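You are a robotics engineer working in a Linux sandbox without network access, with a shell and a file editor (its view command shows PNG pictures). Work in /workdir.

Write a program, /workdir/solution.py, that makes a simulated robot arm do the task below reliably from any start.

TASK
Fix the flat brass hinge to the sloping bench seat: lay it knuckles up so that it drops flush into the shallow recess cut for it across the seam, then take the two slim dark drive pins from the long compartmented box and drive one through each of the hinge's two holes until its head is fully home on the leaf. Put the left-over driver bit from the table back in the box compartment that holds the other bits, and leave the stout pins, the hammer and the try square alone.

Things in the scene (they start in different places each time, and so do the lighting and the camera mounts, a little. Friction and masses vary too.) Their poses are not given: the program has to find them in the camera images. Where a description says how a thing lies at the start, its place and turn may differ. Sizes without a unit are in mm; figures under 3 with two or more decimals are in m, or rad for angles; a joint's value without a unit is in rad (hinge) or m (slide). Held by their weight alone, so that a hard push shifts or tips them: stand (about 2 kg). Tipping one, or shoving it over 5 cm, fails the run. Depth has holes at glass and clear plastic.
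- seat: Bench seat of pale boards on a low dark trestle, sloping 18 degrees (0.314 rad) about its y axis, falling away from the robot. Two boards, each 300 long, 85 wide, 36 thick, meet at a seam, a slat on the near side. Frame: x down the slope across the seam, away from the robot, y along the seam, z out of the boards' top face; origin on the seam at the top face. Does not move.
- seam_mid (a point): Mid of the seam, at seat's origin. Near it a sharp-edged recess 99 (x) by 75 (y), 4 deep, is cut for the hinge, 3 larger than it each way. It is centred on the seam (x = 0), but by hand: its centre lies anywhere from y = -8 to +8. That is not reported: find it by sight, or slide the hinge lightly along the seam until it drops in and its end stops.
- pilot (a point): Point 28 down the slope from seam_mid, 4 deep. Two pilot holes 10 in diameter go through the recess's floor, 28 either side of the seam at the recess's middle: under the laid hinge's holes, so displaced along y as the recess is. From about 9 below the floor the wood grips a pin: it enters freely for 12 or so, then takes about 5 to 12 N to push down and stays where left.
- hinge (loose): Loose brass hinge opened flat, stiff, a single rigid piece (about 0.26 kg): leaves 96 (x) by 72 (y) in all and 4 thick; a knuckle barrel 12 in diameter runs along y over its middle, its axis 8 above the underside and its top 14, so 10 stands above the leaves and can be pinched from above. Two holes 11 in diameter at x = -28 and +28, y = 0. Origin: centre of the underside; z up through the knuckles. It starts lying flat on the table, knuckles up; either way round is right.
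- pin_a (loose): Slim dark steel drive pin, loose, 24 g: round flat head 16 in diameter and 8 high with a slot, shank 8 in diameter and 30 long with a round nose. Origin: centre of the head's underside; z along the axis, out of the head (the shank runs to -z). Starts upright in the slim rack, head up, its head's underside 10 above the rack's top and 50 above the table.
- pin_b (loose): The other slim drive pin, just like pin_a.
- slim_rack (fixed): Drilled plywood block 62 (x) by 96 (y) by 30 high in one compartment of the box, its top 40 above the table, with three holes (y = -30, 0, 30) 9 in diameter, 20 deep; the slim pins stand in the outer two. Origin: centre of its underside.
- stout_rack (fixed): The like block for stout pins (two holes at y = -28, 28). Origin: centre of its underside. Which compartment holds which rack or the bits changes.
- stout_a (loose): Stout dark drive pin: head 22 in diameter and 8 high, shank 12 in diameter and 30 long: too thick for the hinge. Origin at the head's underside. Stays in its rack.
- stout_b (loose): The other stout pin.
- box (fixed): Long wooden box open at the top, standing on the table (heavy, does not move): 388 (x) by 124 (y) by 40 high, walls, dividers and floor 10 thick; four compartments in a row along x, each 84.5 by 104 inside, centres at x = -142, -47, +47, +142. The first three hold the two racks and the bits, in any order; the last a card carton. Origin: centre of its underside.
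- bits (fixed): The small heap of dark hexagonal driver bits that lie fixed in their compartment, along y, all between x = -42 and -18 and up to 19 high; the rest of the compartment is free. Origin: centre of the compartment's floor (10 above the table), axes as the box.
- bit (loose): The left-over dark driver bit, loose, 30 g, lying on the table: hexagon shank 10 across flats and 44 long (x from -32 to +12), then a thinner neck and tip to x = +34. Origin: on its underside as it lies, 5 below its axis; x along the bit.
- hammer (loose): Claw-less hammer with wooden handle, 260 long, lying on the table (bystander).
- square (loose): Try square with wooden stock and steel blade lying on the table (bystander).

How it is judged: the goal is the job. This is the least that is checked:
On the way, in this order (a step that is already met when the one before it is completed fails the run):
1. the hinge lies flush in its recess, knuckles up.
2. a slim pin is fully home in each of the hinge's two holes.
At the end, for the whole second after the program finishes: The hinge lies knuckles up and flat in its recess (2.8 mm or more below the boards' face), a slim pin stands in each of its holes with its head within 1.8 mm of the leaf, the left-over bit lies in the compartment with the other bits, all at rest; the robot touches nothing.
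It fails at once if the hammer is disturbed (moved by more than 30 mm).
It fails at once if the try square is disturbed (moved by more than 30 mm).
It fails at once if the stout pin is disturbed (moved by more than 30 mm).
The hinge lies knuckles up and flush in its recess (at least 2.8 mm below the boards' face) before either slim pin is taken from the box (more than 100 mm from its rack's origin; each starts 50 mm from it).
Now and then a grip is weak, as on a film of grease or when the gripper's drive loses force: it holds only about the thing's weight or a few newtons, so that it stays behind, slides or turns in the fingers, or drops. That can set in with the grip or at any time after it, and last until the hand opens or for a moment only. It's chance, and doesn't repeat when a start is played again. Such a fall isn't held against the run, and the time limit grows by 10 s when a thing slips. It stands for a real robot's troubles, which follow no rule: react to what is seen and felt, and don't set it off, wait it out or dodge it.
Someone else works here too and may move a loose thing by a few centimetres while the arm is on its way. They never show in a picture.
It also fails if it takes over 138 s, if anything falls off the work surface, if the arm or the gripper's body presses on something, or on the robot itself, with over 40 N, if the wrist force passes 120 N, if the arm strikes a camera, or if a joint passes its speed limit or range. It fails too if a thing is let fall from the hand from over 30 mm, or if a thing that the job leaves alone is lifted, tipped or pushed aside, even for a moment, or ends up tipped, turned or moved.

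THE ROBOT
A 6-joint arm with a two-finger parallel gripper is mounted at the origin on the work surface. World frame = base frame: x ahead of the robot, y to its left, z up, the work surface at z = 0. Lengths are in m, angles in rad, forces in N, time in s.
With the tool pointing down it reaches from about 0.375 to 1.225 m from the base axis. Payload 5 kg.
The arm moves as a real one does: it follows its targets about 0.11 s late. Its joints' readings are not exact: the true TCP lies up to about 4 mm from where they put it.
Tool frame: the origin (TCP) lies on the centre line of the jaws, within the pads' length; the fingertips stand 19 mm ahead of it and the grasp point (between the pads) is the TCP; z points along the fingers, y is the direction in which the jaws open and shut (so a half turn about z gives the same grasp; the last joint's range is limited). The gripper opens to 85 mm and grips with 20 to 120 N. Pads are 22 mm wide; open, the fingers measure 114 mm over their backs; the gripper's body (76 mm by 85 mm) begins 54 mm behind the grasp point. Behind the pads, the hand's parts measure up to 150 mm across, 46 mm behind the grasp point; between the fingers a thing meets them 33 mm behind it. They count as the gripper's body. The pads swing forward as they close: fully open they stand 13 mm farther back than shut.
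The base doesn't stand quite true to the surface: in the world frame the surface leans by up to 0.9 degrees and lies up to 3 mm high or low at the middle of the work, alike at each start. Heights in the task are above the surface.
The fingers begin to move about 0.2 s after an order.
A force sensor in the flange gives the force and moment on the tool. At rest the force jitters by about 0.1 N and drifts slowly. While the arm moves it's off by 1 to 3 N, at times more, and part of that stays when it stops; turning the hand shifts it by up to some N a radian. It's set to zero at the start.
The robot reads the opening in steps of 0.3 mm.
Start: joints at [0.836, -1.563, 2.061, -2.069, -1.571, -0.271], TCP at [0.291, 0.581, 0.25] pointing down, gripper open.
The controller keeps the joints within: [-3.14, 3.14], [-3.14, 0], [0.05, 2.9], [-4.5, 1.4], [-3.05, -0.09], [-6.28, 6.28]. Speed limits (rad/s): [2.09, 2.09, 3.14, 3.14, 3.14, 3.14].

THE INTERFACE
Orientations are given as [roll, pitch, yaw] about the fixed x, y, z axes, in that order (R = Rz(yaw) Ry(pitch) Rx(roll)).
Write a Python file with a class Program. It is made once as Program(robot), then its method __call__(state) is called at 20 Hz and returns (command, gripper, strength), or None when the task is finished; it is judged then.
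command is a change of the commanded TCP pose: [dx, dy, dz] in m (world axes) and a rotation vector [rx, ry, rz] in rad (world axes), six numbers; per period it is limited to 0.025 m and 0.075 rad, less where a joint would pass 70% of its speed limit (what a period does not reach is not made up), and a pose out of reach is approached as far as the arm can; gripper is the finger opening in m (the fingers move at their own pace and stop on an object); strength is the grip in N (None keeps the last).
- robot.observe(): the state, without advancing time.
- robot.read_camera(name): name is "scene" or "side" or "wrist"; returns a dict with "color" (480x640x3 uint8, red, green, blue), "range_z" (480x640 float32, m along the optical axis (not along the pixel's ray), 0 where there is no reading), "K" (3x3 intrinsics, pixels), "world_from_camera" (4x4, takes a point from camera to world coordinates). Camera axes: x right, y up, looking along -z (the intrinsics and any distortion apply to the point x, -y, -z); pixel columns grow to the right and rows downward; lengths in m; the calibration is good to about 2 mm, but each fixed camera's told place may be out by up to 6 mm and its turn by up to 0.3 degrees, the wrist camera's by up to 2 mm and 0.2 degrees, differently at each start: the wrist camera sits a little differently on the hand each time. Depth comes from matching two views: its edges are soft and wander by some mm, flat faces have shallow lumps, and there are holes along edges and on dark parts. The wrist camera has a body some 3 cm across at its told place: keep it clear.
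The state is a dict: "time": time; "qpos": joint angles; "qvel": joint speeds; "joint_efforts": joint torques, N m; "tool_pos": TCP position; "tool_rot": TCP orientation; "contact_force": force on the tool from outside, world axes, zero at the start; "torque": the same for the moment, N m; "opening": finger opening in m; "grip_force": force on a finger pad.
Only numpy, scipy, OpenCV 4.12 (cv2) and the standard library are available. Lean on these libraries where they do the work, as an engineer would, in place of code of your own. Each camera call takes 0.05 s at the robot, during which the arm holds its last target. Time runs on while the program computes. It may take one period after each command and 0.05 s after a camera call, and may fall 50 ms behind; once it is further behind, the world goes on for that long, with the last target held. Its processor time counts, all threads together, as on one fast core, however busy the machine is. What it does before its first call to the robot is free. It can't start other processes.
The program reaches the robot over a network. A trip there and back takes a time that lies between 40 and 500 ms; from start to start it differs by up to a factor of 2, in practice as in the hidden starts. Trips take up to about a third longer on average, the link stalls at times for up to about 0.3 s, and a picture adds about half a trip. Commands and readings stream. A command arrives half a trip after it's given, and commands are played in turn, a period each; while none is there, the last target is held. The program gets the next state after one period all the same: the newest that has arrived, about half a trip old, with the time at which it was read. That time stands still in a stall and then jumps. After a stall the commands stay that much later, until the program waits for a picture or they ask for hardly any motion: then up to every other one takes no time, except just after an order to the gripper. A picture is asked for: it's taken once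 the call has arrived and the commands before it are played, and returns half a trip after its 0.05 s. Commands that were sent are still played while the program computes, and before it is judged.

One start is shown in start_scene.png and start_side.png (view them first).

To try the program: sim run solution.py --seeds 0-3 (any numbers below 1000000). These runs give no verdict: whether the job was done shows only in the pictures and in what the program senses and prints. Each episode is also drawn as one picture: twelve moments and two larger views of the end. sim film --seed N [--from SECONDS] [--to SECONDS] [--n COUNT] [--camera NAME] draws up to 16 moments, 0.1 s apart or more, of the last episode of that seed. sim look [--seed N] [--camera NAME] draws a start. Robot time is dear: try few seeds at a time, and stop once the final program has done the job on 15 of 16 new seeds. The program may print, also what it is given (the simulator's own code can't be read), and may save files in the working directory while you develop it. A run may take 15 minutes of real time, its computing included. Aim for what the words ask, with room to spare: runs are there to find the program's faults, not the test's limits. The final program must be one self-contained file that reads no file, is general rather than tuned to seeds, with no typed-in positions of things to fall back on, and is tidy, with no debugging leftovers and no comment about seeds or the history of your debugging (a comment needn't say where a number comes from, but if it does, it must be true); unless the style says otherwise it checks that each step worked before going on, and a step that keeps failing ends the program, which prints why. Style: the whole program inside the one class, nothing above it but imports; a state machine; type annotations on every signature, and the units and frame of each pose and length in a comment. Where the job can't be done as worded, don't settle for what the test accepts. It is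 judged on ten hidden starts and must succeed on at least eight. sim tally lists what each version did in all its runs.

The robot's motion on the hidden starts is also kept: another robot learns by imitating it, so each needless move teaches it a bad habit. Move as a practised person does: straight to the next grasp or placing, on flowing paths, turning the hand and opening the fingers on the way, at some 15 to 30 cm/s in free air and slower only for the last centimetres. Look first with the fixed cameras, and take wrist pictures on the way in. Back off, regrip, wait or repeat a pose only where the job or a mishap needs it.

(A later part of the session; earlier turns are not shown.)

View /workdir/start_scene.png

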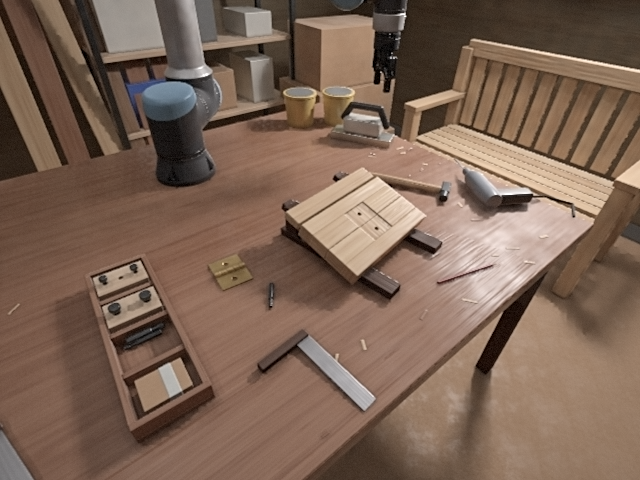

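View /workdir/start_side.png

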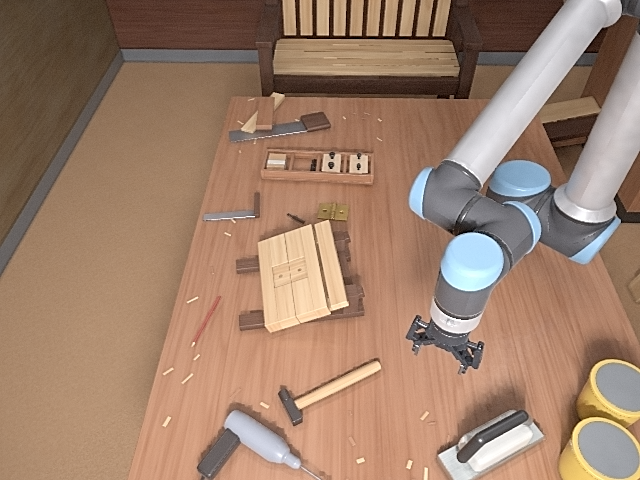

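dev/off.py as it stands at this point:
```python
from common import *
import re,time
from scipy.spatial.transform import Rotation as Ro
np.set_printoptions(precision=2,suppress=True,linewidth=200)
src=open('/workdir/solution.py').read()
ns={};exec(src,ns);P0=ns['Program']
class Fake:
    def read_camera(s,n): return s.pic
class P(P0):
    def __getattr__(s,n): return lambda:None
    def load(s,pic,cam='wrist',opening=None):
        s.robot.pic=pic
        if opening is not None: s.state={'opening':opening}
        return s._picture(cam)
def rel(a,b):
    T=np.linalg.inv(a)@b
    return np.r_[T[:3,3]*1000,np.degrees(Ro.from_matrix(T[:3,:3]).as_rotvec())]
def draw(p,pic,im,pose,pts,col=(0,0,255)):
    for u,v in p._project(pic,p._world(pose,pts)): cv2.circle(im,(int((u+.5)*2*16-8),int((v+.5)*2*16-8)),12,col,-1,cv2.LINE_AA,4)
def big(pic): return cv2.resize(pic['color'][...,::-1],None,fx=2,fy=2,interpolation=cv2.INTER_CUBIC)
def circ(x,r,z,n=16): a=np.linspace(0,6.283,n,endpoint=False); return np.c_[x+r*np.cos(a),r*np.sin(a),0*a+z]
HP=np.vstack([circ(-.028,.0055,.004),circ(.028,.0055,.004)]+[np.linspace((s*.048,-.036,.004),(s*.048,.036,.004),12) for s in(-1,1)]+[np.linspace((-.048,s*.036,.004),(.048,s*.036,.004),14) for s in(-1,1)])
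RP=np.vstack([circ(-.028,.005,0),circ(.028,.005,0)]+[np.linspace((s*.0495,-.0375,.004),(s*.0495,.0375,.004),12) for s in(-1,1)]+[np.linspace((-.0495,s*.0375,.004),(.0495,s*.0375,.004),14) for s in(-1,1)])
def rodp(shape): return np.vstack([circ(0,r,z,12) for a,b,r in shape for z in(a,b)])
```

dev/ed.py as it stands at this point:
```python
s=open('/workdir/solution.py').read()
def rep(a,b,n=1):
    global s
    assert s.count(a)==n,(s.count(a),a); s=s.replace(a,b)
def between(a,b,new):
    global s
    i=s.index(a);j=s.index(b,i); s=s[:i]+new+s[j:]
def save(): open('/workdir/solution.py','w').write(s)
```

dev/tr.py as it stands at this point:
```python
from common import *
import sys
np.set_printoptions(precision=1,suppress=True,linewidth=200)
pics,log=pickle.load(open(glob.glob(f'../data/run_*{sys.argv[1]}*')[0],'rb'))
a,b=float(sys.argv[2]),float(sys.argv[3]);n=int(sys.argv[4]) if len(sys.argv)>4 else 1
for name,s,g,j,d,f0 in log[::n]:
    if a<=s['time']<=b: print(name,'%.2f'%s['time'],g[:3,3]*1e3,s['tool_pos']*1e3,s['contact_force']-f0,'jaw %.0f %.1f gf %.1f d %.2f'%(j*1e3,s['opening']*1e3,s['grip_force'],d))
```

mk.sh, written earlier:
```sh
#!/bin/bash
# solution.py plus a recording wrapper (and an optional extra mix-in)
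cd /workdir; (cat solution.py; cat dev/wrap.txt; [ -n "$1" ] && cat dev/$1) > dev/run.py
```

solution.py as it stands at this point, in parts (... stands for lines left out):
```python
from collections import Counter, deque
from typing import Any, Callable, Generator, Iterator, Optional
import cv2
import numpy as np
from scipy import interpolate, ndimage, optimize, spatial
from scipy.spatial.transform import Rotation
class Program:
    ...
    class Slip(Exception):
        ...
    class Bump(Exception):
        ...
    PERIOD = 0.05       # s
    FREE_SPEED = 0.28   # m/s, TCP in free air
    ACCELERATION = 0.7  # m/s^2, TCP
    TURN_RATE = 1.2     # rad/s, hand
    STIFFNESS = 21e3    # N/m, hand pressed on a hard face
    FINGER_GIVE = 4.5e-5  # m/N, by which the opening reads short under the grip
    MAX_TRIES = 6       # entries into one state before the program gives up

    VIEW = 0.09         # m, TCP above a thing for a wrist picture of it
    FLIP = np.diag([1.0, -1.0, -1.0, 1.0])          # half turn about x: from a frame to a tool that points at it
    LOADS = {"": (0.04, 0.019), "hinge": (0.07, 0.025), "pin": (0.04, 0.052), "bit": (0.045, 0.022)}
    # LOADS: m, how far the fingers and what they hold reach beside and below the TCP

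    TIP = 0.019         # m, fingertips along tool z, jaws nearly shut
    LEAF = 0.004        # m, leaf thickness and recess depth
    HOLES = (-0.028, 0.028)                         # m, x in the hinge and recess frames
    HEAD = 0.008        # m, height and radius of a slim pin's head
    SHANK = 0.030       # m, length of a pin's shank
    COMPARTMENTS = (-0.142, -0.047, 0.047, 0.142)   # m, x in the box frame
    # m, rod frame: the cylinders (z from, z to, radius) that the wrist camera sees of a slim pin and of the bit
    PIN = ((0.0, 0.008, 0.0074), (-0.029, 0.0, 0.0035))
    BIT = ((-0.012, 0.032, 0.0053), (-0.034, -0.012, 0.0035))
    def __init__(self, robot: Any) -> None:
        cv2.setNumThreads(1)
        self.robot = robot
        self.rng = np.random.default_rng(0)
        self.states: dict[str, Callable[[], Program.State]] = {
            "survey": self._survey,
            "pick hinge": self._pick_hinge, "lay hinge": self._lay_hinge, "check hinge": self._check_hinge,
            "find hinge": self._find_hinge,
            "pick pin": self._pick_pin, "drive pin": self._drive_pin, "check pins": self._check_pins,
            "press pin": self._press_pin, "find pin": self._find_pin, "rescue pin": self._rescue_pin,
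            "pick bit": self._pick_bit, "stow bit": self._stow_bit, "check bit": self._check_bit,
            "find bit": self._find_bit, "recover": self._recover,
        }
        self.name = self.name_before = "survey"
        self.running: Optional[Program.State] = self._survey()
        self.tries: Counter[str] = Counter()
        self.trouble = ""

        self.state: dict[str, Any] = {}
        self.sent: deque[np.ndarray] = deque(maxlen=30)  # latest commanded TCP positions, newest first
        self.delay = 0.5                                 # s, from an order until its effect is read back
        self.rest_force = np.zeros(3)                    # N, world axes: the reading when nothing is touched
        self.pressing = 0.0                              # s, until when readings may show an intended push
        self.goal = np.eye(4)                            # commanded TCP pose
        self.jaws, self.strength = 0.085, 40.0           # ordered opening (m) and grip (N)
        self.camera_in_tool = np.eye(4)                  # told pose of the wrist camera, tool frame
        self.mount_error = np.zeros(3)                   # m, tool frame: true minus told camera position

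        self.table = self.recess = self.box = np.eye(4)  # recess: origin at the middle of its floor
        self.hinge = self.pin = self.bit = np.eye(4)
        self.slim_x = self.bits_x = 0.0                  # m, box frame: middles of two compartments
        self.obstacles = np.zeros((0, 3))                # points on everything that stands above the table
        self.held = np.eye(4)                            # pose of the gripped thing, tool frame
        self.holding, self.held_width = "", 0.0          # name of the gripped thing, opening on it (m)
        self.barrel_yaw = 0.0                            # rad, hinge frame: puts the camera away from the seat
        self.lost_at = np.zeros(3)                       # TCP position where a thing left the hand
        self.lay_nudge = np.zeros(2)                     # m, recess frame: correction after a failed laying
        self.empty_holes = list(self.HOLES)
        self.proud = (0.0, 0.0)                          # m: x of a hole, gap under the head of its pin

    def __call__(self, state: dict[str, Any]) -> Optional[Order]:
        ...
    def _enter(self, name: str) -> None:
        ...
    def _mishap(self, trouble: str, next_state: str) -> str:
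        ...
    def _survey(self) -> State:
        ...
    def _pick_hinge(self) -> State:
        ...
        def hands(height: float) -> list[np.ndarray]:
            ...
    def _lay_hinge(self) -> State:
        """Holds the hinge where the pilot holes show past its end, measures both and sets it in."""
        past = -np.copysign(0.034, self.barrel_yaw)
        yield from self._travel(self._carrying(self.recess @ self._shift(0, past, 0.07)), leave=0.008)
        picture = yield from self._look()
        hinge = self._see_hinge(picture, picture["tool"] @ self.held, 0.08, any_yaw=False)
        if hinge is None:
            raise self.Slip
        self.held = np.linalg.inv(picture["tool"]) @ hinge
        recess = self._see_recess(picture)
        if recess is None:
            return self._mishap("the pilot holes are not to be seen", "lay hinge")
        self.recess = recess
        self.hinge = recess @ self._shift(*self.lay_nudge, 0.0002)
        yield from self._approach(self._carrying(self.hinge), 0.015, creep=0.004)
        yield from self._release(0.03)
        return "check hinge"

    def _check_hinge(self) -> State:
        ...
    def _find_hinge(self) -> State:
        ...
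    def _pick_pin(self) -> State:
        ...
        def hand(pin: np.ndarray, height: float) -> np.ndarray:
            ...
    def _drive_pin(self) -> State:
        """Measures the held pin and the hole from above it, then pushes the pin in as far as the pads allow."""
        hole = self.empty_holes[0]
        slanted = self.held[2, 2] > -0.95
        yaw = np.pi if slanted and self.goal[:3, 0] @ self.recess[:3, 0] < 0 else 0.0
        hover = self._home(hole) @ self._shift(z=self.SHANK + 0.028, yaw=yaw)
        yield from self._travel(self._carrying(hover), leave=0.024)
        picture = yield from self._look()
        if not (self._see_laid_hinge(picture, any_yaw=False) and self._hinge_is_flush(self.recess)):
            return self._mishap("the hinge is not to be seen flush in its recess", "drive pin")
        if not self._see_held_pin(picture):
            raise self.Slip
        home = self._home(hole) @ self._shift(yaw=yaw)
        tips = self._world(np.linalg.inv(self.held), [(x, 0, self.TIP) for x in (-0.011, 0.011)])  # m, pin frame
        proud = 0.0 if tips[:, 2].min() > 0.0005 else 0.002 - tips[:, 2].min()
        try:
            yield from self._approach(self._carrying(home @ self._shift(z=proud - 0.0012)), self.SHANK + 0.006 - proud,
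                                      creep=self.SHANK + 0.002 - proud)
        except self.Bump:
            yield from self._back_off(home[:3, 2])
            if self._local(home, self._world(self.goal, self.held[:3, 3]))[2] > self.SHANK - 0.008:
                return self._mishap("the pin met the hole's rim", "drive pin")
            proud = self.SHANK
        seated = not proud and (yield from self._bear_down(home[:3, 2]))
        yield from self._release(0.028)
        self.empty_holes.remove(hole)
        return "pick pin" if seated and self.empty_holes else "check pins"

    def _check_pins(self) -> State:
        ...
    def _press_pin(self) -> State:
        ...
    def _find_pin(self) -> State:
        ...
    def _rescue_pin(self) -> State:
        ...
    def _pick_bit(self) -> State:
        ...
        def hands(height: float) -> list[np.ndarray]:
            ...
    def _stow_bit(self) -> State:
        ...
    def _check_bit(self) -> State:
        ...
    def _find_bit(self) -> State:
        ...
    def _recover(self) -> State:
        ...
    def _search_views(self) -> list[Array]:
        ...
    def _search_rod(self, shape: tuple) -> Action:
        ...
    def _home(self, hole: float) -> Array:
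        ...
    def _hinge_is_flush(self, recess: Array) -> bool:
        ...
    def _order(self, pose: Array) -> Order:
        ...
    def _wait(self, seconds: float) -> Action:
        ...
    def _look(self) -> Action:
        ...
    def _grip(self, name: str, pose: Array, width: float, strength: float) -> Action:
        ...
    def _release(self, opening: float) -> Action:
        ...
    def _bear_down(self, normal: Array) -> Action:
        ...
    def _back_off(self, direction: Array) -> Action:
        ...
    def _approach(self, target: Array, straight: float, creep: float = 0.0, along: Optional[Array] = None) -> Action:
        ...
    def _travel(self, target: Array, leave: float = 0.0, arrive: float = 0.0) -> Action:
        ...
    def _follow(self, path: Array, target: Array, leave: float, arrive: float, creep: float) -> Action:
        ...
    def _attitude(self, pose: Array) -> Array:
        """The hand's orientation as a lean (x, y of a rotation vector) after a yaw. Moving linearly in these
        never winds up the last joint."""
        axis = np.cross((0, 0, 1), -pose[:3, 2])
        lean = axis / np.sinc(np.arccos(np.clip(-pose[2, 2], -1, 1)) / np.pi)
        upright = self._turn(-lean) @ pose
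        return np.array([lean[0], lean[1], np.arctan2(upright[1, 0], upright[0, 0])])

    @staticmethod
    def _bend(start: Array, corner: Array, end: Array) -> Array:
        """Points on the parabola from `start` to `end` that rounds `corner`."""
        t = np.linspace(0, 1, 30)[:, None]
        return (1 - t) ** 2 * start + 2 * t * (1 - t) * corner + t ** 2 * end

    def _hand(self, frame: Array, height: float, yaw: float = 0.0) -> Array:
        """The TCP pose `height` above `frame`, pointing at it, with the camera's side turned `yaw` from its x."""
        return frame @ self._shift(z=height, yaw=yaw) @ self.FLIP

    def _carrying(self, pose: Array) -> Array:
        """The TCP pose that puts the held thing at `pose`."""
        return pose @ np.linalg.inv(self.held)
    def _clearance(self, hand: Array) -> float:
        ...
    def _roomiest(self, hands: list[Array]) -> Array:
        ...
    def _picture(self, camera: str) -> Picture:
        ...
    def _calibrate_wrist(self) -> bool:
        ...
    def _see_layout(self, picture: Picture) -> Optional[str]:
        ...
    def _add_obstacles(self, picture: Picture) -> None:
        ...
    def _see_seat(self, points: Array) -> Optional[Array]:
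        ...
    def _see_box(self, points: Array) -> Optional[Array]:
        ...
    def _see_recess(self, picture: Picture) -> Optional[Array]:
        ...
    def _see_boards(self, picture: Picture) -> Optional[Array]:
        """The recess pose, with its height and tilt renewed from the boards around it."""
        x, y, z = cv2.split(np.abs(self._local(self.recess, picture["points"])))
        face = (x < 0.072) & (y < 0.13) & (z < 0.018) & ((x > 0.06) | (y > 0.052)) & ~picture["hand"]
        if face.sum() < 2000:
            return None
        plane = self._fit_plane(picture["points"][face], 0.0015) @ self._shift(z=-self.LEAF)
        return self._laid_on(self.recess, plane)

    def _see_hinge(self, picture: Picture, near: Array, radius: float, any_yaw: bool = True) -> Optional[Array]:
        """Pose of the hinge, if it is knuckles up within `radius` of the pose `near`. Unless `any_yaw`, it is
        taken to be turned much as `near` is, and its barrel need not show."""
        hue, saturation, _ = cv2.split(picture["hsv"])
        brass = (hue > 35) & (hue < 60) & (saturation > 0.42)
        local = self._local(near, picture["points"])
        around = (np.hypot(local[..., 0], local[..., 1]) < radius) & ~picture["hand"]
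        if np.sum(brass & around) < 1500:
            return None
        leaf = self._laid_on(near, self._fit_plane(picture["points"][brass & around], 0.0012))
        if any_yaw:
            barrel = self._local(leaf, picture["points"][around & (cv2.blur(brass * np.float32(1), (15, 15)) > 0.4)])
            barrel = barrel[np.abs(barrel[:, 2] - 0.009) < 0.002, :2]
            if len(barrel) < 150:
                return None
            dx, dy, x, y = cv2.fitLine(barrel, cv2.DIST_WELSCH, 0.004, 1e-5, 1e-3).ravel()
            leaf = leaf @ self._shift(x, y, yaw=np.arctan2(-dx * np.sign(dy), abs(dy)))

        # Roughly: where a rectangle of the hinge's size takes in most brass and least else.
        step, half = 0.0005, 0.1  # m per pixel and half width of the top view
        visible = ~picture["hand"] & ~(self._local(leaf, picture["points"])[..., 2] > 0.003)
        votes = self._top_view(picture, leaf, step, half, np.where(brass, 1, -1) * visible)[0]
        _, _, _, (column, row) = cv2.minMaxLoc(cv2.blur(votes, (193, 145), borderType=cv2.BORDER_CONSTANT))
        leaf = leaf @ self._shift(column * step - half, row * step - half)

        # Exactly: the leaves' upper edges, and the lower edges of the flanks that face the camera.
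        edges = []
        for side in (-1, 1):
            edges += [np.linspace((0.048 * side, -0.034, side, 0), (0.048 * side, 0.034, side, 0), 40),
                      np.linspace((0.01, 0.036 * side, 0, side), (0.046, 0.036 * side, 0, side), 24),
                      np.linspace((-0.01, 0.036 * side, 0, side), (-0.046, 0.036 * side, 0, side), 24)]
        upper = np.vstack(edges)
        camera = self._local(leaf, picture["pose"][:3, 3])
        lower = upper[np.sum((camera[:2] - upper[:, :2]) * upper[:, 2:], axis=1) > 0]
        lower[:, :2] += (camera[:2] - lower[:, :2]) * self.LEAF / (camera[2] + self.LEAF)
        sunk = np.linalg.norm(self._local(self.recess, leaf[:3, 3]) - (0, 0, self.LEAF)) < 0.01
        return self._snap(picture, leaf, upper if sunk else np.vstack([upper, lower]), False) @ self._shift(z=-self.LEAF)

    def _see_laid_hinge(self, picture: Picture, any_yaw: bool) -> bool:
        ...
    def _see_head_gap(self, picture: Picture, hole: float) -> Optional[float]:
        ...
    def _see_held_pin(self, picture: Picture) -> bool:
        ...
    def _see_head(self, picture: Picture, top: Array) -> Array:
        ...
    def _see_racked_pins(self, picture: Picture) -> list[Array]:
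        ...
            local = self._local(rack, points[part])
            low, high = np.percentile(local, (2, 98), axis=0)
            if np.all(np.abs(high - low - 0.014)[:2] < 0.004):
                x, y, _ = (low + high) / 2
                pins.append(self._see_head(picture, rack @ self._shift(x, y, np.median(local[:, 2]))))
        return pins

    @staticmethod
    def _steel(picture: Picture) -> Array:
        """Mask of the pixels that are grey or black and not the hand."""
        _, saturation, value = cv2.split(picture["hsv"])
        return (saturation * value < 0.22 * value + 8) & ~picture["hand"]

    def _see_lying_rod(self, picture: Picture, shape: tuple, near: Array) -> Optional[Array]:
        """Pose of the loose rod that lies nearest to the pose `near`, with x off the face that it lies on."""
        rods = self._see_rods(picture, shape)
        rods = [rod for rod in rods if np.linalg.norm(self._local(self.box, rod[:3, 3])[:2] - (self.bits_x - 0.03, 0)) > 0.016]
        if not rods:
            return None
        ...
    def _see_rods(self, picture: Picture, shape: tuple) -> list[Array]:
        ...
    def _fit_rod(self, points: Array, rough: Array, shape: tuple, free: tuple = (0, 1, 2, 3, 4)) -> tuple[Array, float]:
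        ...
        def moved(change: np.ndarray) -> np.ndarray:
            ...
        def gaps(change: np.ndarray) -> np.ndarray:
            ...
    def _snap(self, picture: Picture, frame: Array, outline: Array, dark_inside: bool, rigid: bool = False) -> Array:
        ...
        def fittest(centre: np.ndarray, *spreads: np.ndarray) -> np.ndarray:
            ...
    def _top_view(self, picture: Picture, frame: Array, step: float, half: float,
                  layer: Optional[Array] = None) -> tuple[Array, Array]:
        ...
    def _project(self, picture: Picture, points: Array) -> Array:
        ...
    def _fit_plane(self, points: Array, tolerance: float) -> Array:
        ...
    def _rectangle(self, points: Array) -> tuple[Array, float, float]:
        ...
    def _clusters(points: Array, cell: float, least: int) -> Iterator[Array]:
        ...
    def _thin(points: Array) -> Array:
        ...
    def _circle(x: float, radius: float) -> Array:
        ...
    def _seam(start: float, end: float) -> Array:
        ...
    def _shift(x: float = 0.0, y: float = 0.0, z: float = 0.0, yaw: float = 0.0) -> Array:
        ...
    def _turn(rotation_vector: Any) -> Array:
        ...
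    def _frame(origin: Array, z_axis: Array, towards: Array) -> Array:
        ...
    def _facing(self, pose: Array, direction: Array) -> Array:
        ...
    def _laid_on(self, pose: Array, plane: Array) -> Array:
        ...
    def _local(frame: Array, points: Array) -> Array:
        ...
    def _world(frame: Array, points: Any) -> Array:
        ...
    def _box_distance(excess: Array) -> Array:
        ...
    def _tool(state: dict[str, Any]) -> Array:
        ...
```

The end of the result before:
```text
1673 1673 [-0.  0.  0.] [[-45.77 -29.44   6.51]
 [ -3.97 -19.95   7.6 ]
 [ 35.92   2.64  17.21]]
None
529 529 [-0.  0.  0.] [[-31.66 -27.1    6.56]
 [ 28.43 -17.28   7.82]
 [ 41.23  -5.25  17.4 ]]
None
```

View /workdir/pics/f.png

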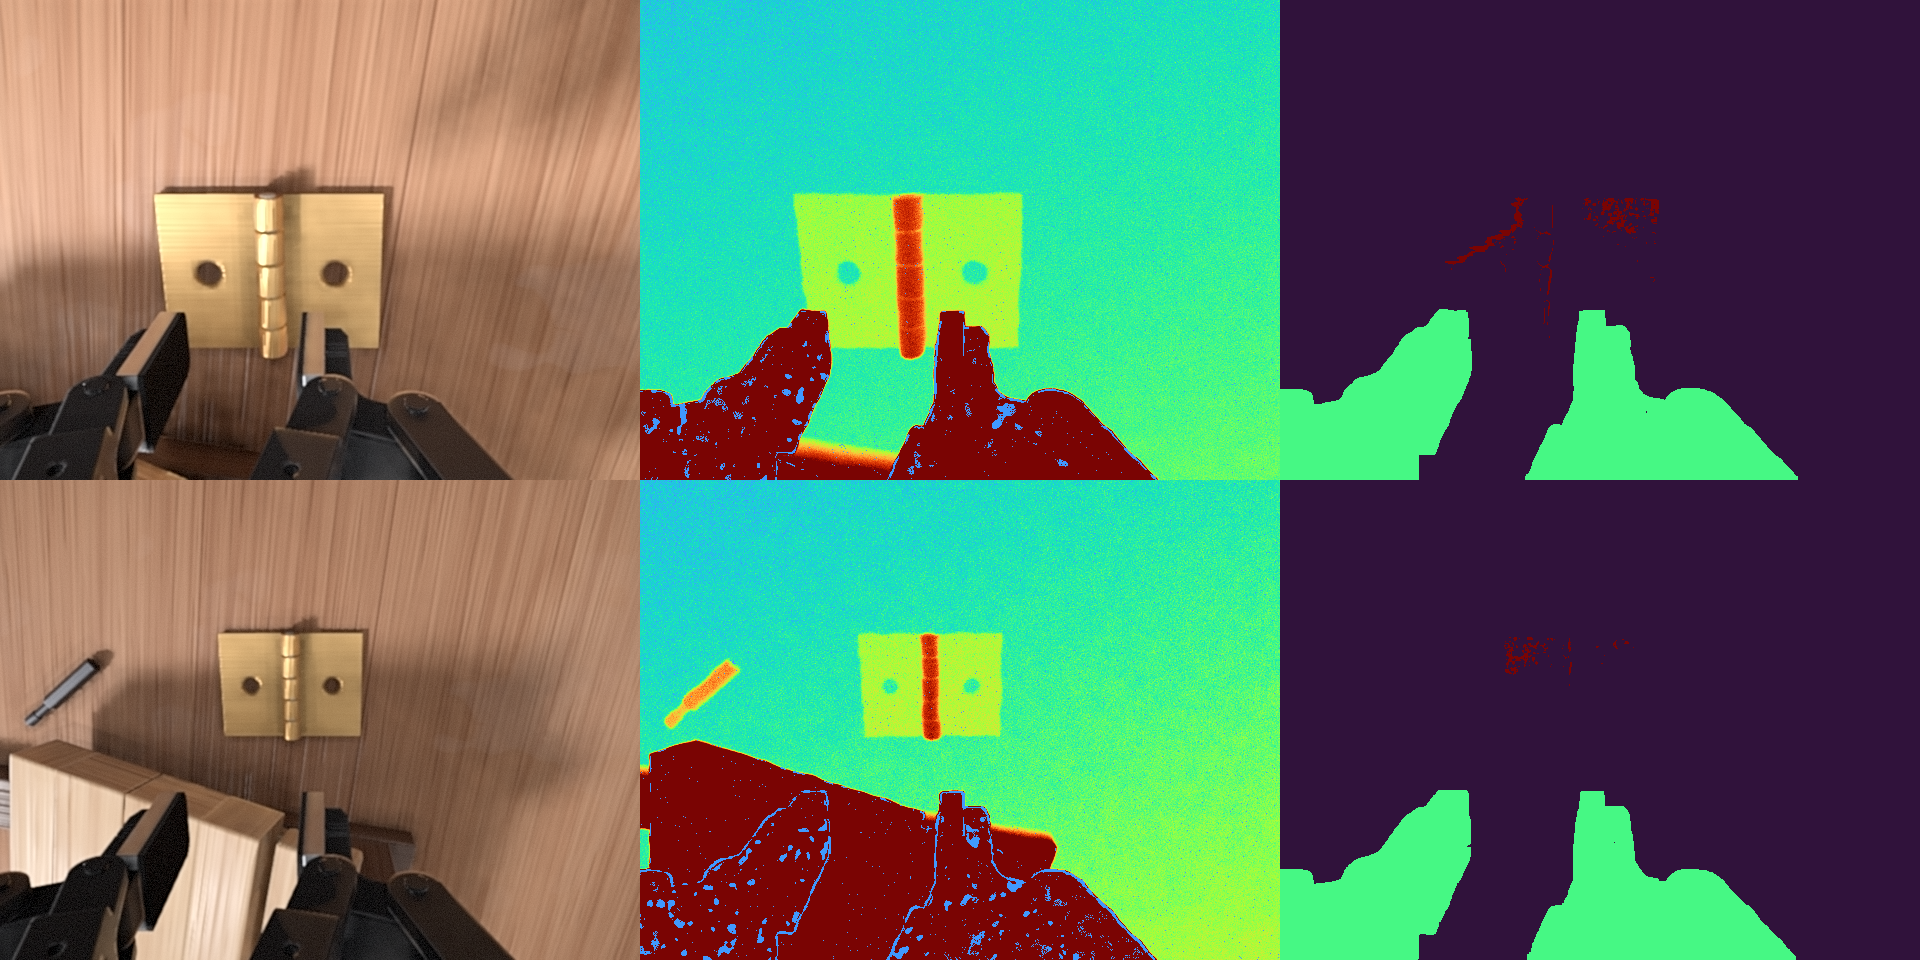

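```bash
cd /workdir/dev; cat > t8.py <<'E'
from off import *
import sys
for f in sorted(glob.glob('../data/run_*')):
  pics,log=pickle.load(open(f,'rb'))
  for name,cam,raw,snap in pics:
    p=P(Fake());p.__dict__.update(snap)
    if name=='survey' and cam=='wrist':
        h=cv2.cvtColor(raw['color'].astype('f4'),cv2.COLOR_RGB2HSV)[:300,200:];print(f[-12:],'start table',np.median(h[...,0]),np.median(h[...,1]))
    if name not in('pick hinge','lay hinge','check hinge','drive pin','check pins'): continue
    pic=p.load(raw,cam);hg=pic['tool']@p.held if name=='lay hinge' else p.hinge
    L=p._local(hg,pic['points']);a=abs(L)
    br=(a[...,0]<.036)&(a[...,0]>.012)&(a[...,1]<.026)&(a[...,1]>.01)&(abs(L[...,2]-.004)<.005)&~pic['hand']
    fr=p.table if name=='pick hinge' else p.recess@p._shift(z=.004)
    bg=(abs(p._local(fr,pic['points'])[...,2])<.007)&((a[...,0]>.06)|(a[...,1]>.05))&~pic['hand']
    H=pic['hsv'];q=lambda m,k,s:np.percentile(H[m][:,k]*s,(5,50,95)).round().astype(int)
    print('  %-12s'%name,'brass h',q(br,0,1),'s',q(br,1,100),' bg h',q(bg,0,1),'s',q(bg,1,100))
E
python3 t8.py
```

```text
44_11481.pkl start table 22.682928 0.4011628
  pick hinge   brass h [36 37 41] s [40 45 48]  bg h [21 23 23] s [36 38 42]
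  lay hinge    brass h [35 37 44] s [39 47 55]  bg h [28 30 31] s [27 33 42]
  check hinge  brass h [36 37 37] s [44 47 49]  bg h [28 30 31] s [29 34 40]
  drive pin    brass h [36 37 37] s [45 47 48]  bg h [29 30 31] s [30 34 40]
  drive pin    brass h [36 37 37] s [44 46 46]  bg h [28 30 31] s [29 33 41]
  check pins   brass h [36 37 37] s [45 47 51]  bg h [29 30 31] s [30 34 41]
44_11485.pkl start table 23.142857 0.39325842
  pick hinge   brass h [33 35 45] s [36 45 49]  bg h [21 23 24] s [35 41 48]
44_11488.pkl start table 23.013699 0.3888889
  pick hinge   brass h [21 29 39] s [30 41 51]  bg h [20 23 24] s [26 38 45]
  lay hinge    brass h [36 37 60] s [26 43 50]  bg h [29 30 32] s [28 33 40]
  check hinge  brass h [37 37 46] s [37 44 46]  bg h [29 30 32] s [28 34 38]
  drive pin    brass h [37 37 37] s [43 46 47]  bg h [29 31 32] s [29 33 38]
  drive pin    brass h [37 37 37] s [44 46 47]  bg h [29 31 32] s [29 33 37]
  check pins   brass h [37 37 37] s [44 46 48]  bg h [29 31 32] s [30 33 39]
44_11489.pkl start table 24.935064 0.4171123
  pick hinge   brass h [30 37 37] s [44 46 50]  bg h [23 25 26] s [37 40 47]
  lay hinge    brass h [37 37 40] s [41 45 49]  bg h [28 29 30] s [30 35 41]
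  check hinge  brass h [37 37 38] s [44 47 49]  bg h [28 29 30] s [30 35 39]
  drive pin    brass h [37 37 37] s [46 48 49]  bg h [28 29 30] s [31 34 39]
  drive pin    brass h [37 37 37] s [46 47 48]  bg h [28 29 30] s [30 34 38]
  check pins   brass h [37 37 37] s [46 48 53]  bg h [28 29 30] s [31 34 38]
```

```bash
cd /workdir/dev; python3 - <<'E'
from ed import *
rep('''        hue, saturation, _ = cv2.split(picture["hsv"])
        brass = (hue > 35) & (hue < 60) & (saturation > 0.42)
''','''        tone = self._tone(picture["hsv"])
        brass = (tone > (self.wood_tone + self.BRASS_TONE) / 2) & (tone < 80) & (picture["hsv"][..., 2] > 25)
''')
rep('''        plane = self._fit_plane(picture["points"][face], 0.0015) @ self._shift(z=-self.LEAF)
''','''        self.wood_tone = float(np.median(self._tone(picture["hsv"][face])))
        plane = self._fit_plane(picture["points"][face], 0.0015) @ self._shift(z=-self.LEAF)
''')
rep('"""The recess pose, with its height and tilt renewed from the boards around it."""','"""The recess pose, with its height and tilt renewed from the boards around it. Also notes their tone."""')
rep('''    @staticmethod
    def _steel(''','''    @staticmethod
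    def _tone(hsv: Array) -> Array:
        """How yellow and how deep a colour is: hue in degrees plus 25 times saturation."""
        return hsv[..., 0] + 25 * hsv[..., 1]

    @staticmethod
    def _steel(''')
rep('''    TIP = 0.019 ''','''    BRASS_TONE = 48.0   # see _tone

    TIP = 0.019 ''')
rep('''        self.table = self.recess''','''        self.wood_tone = 36.0                            # see _tone: of the wood around the hinge

        self.table = self.recess''')
rep('''told camera position

''','''told camera position
''')
between('''        hinge = self._see_hinge(picture, picture["tool"] @ self.held''','''        self.hinge = recess @ self._shift(*self.lay''','''        recess = self._see_recess(picture)
        hinge = self._see_hinge(picture, picture["tool"] @ self.held, 0.08, any_yaw=False)
        if hinge is None:
            self.lost_at = self.goal[:3, 3]
            raise self.Slip
        self.held = np.linalg.inv(picture["tool"]) @ hinge
        if recess is None:
            return self._mishap("the pilot holes are not to be seen", "lay hinge")
        self.recess = recess
''')
rep('''        if not self._see_held_pin(picture):
''','''        if not self._see_held_pin(picture):
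            self.lost_at = self.goal[:3, 3]
''')
save()
E
python3 rp.py 11485 "pick hinge"; cd ..;  mv data/run_* data/old; dev/mk.sh; sim run dev/run.py --seeds 12,14-20 | grep -v drawn
```

```text
2 5.2 pick hinge [-1.54  4.5   3.68  0.54  0.26  0.12] 1.002
seed 12: ran (50.44 s)
  peaks (forces smoothed over 0.04 s; joint_speed as a share of its limit): {'wrist_N': 17.73, 'joint_speed': 0.38}
  printed:
    20.2 s, drive pin: the pin slipped from the fingers.
    48.8 s, pick bit: there is no room for the hand at the bit.
    Giving up in 'pick bit': there is no room for the hand at the bit.
    log 17320_15620
seed 14: ran (54.87 s)
  peaks (forces smoothed over 0.04 s; joint_speed as a share of its limit): {'wrist_N': 19.27, 'joint_speed': 0.39}
  printed:
    Job done after 53.3 s.
    log 17321_15623
seed 15: ran (60.91 s)
  peaks (forces smoothed over 0.04 s; joint_speed as a share of its limit): {'wrist_N': 18.45, 'joint_speed': 0.4}
  printed:
    Job done after 59.1 s.
    log 17321_15622
seed 16: ran (53.85 s, 0.05 s of it while the program computed)
  peaks (forces smoothed over 0.04 s; joint_speed as a share of its limit): {'wrist_N': 19.93, 'joint_speed': 0.42}; upsets: ['hinge was moved 20 mm at 3.9 s']
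  printed:
    Job done after 52.1 s.
    log 17321_15621
seed 17: ran (52.31 s)
  peaks (forces smoothed over 0.04 s; joint_speed as a share of its limit): {'wrist_N': 19.91, 'joint_speed': 0.39}
  printed:
    Job done after 50.7 s.
    log 17403_17751
seed 18: ran (54.6 s)
  peaks (forces smoothed over 0.04 s; joint_speed as a share of its limit): {'wrist_N': 18.91, 'joint_speed': 0.39}; upsets: ['hinge was moved 35 mm at 5.0 s']
  printed:
    Job done after 52.9 s.
    log 17408_18042
seed 19: ran (59.13 s, 0.05 s of it while the program computed)
  peaks (forces smoothed over 0.04 s; joint_speed as a share of its limit): {'wrist_N': 18.88, 'joint_speed': 0.38}
  printed:
    43.1 s, check pins: a pin stands 5.1 mm proud.
    Job done after 57.4 s.
    log 17409_18045
seed 20: ran (63.57 s)
  peaks (forces smoothed over 0.04 s; joint_speed as a share of its limit): {'wrist_N': 58.66, 'joint_speed': 0.39}; upsets: ['hinge was moved 26 mm at 4.6 s']
  printed:
    13.3 s, check hinge: the hand met something.
    36.8 s, drive pin: the pin slipped from the fingers.
    Job done after 61.7 s.
    log 17421_18548
8 run
```

```bash
cd /workdir/dev; python3 rp.py 18548; python3 tr.py 18548 10.5 14 2 | cut -c1-150; python3 rp.py 15620 "pick bit";python3 tr.py 15620 18.8 21 2 | cut -c1-150; python3 rp.py 15620,18548 "pick bit,lay hinge,check hinge,pick pin" >/dev/null
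```

View /workdir/pics/h.png

```text
2 5.6 pick hinge [-15.63  22.86   1.42   0.75   0.31  -1.79] 1.000
3 10.9 lay hinge held [ 0.21 -2.29 -0.34 -0.04 -0.06  0.93] 1.000 recess [-5.28  7.67  1.18  0.29  0.55  0.07] 1.000
4 15.3 check hinge True in recess [ 1.48  0.38 -0.1   0.   -0.07 -0.46] 1.000 dz [ 0.   -0.    0.11  0.01  0.01]
5 19.4 pick pin [array([-43.31, -25.07,  50.43,   0.56,   0.5 ]), array([-43.13,  34.94,  51.08,   0.56,   0.5 ])]
6 24.9 drive pin True in recess [ 1.56  0.16 -0.13 -0.06 -0.07 -0.5 ] 1.000 dz [ 0.21 -0.   -0.26 -0.09  0.22] pin True [ 0.52 -0.    0.01 -0.    0.93 -0.  ]
7 32.4 pick pin [array([-46.79, -30.15,  50.17,   0.48,   0.51])]
8 38.4 pick pin [array([-46.92, -30.18,  50.22,   0.53,   0.49])]
9 44.3 drive pin True in recess [ 1.56  0.37 -0.04 -0.01  0.05 -0.34] 1.000 dz [-0.21  0.    0.58 -0.01  0.01] pin True [0.63 0.   0.06 0.   0.53 0.  ]
10 50.7 check pins True in recess [ 1.48  0.37 -0.1  -0.01 -0.02 -0.43] 1.000 dz [ 0.    0.   -0.33  0.   -0.  ][0.00016677417606115325, 0.00014738869667053206]
11 53.5 pick bit [ 0.94 -6.7   0.29] h 5.9 axis [-1.   -0.08  0.01]
12 60.9 check bit 
lay hinge 10.53 [572.2 186.8 160.1] [549.9  72.5 178.8] [ 0.1 -3.4 -5.2] jaw 0 9.2 gf 53.5 d 0.70
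lay hinge 10.62 [571.7 186.9 158.2] [557.   98.2 180.8] [-1.1 -1.4 -4.9] jaw 0 9.2 gf 53.5 d 0.70
lay hinge 10.72 [571.5 187.  157.5] [563.8 124.2 181.5] [-0.6 -2.  -3.9] jaw 0 9.2 gf 53.5 d 0.70
lay hinge 10.84 [571.5 187.  157.5] [570.1 151.9 179.6] [-1.   0.2 -4.3] jaw 0 9.2 gf 53.5 d 0.70
lay hinge 11.69 [571.1 186.4 156.9] [571.3 187.  157.3] [0. 0. 0.] jaw 0 9.2 gf 53.5 d 0.70
lay hinge 11.79 [568.6 182.1 152.5] [571.3 187.  157.3] [ 0.1 -0.3 -0.2] jaw 0 9.2 gf 53.5 d 0.70
lay hinge 11.86 [563.5 174.3 142.8] [571.3 187.  157.3] [-0.5  0.   0. ] jaw 0 9.2 gf 53.5 d 0.70
lay hinge 11.87 [558.  167.7 131.3] [571.3 187.  157.3] [-0.1 -0.1  0.3] jaw 0 9.2 gf 53.5 d 0.70
lay hinge 11.97 [554.  164.4 121.8] [571.3 187.  157.3] [ 0.  -0.   0.2] jaw 0 9.2 gf 53.5 d 0.70
lay hinge 12.20 [551.2 163.1 114.4] [571.3 187.  157.3] [-0.8 -0.5 -1.4] jaw 0 9.2 gf 24.6 d 0.70
lay hinge 12.29 [549.2 162.8 108.8] [571.2 186.6 157. ] [ 0.1 -0.   1. ] jaw 0 7.1 gf 51.1 d 0.70
lay hinge 12.40 [547.8 162.8 104.5] [569.4 183.4 153.8] [-0.2  0.3  0.9] jaw 0 7.1 gf 51.1 d 0.70
lay hinge 12.50 [546.7 162.8 101.3] [565.3 177.1 146.1] [-0.4 -0.  -0.3] jaw 0 7.1 gf 51.1 d 0.70
lay hinge 12.58 [545.9 162.8  99. ] [560.8 171.3 137.2] [-1.  -0.8 -0.3] jaw 0 7.1 gf 51.1 d 0.70
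lay hinge 12.68 [545.3 162.8  97.1] [556.1 166.4 126.9] [-0.7 -1.3 -1.5] jaw 0 7.1 gf 51.1 d 0.70
lay hinge 12.78 [544.6 162.8  95.2] [552.6 164.  118.4] [-0.5  0.2 -1.1] jaw 0 7.1 gf 51.1 d 0.70
lay hinge 12.88 [544.4 162.8  94.6] [550.2 163.  111.8] [-0.6 -0.3 -0.7] jaw 30 7.1 gf 51.1 d 0.70
lay hinge 13.01 [544.4 162.8  94.6] [548.  162.8 105.7] [-0.6  0.1  0.2] jaw 30 7.1 gf 51.1 d 0.70
lay hinge 13.08 [544.4 162.8  94.6] [547.1 162.8 103. ] [-0.8  0.4  0. ] jaw 30 7.1 gf 51.1 d 0.70
lay hinge 13.18 [544.4 162.8  94.6] [546.2 162.8 100.2] [-0.4  0.1  0.4] jaw 30 7.1 gf 51.1 d 0.70
check hinge 13.30 [544.7 162.8  95.4] [546.5 162.8  98.6] [ 2.8  0.1 26.7] jaw 30 7.1 gf 59.1 d 0.70
recover 13.40 [547.5 162.8 100.5] [547.3 162.8  97.9] [ 3.2  0.3 46.3] jaw 30 7.1 gf 64.8 d 0.70
recover 13.47 [547.7 162.8 100.9] [547.5 162.7  97.7] [-1.6 -0.1 60.2] jaw 30 7.1 gf 68.1 d 0.70
recover 13.57 [547.7 162.8 100.9] [547.5 162.7  97.6] [-2.8 -0.2 61.8] jaw 30 7.1 gf 68.5 d 0.70
recover 13.63 [547.7 162.8 100.9] [547.1 162.8  97.1] [0.2 0.3 3.7] jaw 30 13.1 gf 0.0 d 0.70
recover 13.73 [547.7 162.8 100.9] [544.6 162.8  94.9] [-0.2 -0.9  2.5] jaw 30 27.7 gf 0.0 d 0.70
recover 13.88 [547.7 162.8 100.9] [544.5 162.8  95. ] [-0.5 -0.5  1.5] jaw 30 29.9 gf 0.0 d 0.70
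recover 13.99 [547.7 162.8 100.9] [546.6 162.8  98.8] [ 0.1 -0.5  2.1] jaw 30 29.9 gf 0.0 d 0.70
11 48.3 pick bit [ 3.47 -5.93  1.88] h 8.5 axis [-0.7  -0.71  0.  ]
pick pin 18.86 [ 577.8 -331.    74.4] [ 577.7 -331.    76.7] [ 0.1  0.2 -0. ] jaw 0 34.0 gf 0.0 d 0.50
pick pin 18.99 [ 577.8 -331.    74.4] [ 577.7 -331.    74.7] [ 0.2  0.1 -0.2] jaw 0 34.0 gf 0.0 d 0.50
pick pin 19.07 [ 577.8 -331.    74.4] [ 577.7 -331.    74.4] [ 0.2 -0.4 -0.2] jaw 0 34.0 gf 0.0 d 0.50
pick pin 19.14 [ 577.8 -331.    74.4] [ 577.7 -331.    74.4] [-0.2 -0.2  0.3] jaw 0 25.6 gf 0.0 d 0.50
pick pin 19.27 [ 577.8 -331.    74.4] [ 577.8 -331.    74.4] [ 0.2 -0.4  0.7] jaw 0 13.9 gf 25.3 d 0.50
drive pin 19.35 [ 577.8 -331.    75.6] [ 577.8 -331.    74.5] [ 0.1 -0.1  0.7] jaw 0 13.9 gf 25.3 d 0.50
drive pin 19.50 [ 577.8 -331.    79.7] [ 577.8 -331.    74.4] [-0.1 -0.1  0.5] jaw 0 15.2 gf 5.7 d 0.50
drive pin 19.59 [ 577.8 -330.9   87.1] [ 577.8 -331.    74.4] [ 0.  -0.1  0.3] jaw 0 15.8 gf 0.4 d 0.50
drive pin 19.68 [ 577.9 -330.8   98. ] [ 577.8 -331.    74.4] [ 0.3 -0.1  0.5] jaw 0 15.8 gf 0.6 d 0.50
drive pin 19.78 [ 578.3 -328.9  114.1] [ 577.7 -331.    74.7] [-0.1 -0.4 -0.4] jaw 0 15.8 gf 0.7 d 0.50
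drive pin 19.88 [ 579.6 -319.4  134. ] [ 577.7 -330.9   76.8] [-0.4 -0.4 -1.1] jaw 0 15.8 gf 0.7 d 0.50
drive pin 19.97 [ 582.1 -300.   150.7] [ 577.7 -330.8   81. ] [ 0.1  0.2 -0.7] jaw 0 15.5 gf 0.5 d 0.50
drive pin 20.07 [ 584.1 -284.6  161.5] [ 577.8 -330.8   89.6] [-0.1  1.  -0.3] jaw 0 0.8 gf 0.0 d 0.45
drive pin 20.17 [ 585.  -278.   166.1] [ 577.9 -330.4  100.5] [ 0.2 -0.4 -0.9] jaw 0 0.0 gf 0.0 d 0.50
pick pin 20.27 [ 585.1 -278.   169.3] [ 578.5 -326.9  117.1] [ 1.7 -2.3  0.2] jaw 34 0.0 gf 0.0 d 0.50
pick pin 20.37 [ 585.2 -278.   175.6] [ 580.3 -315.8  135.8] [-0.6 -1.1 -0.7] jaw 34 0.0 gf 0.0 d 0.50
pick pin 20.50 [ 585.3 -277.9  185. ] [ 583.4 -293.3  155.4] [1.9 1.4 0.9] jaw 34 0.0 gf 0.0 d 0.45
pick pin 20.57 [ 585.4 -278.8  196.7] [ 584.4 -285.2  161.4] [0.6 0.8 0.9] jaw 34 0.0 gf 0.0 d 0.50
pick pin 20.68 [ 584.9 -283.2  201.4] [ 585.  -279.   166.4] [-0.2 -0.2 -0.8] jaw 34 0.0 gf 0.0 d 0.50
pick pin 20.76 [ 583.8 -290.7  195.5] [ 585.  -278.2  169.5] [ 0.6 -1.  -0.9] jaw 34 0.0 gf 0.0 d 0.50
pick pin 20.89 [ 582.4 -300.1  182. ] [ 585.2 -277.9  178.5] [-0.2  0.  -2. ] jaw 34 18.2 gf 0.0 d 0.45
pick pin 20.98 [ 580.6 -310.8  163.7] [ 585.3 -278.1  186.9] [ 0.9  0.2 -0.8] jaw 34 30.7 gf 0.0 d 0.50
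```

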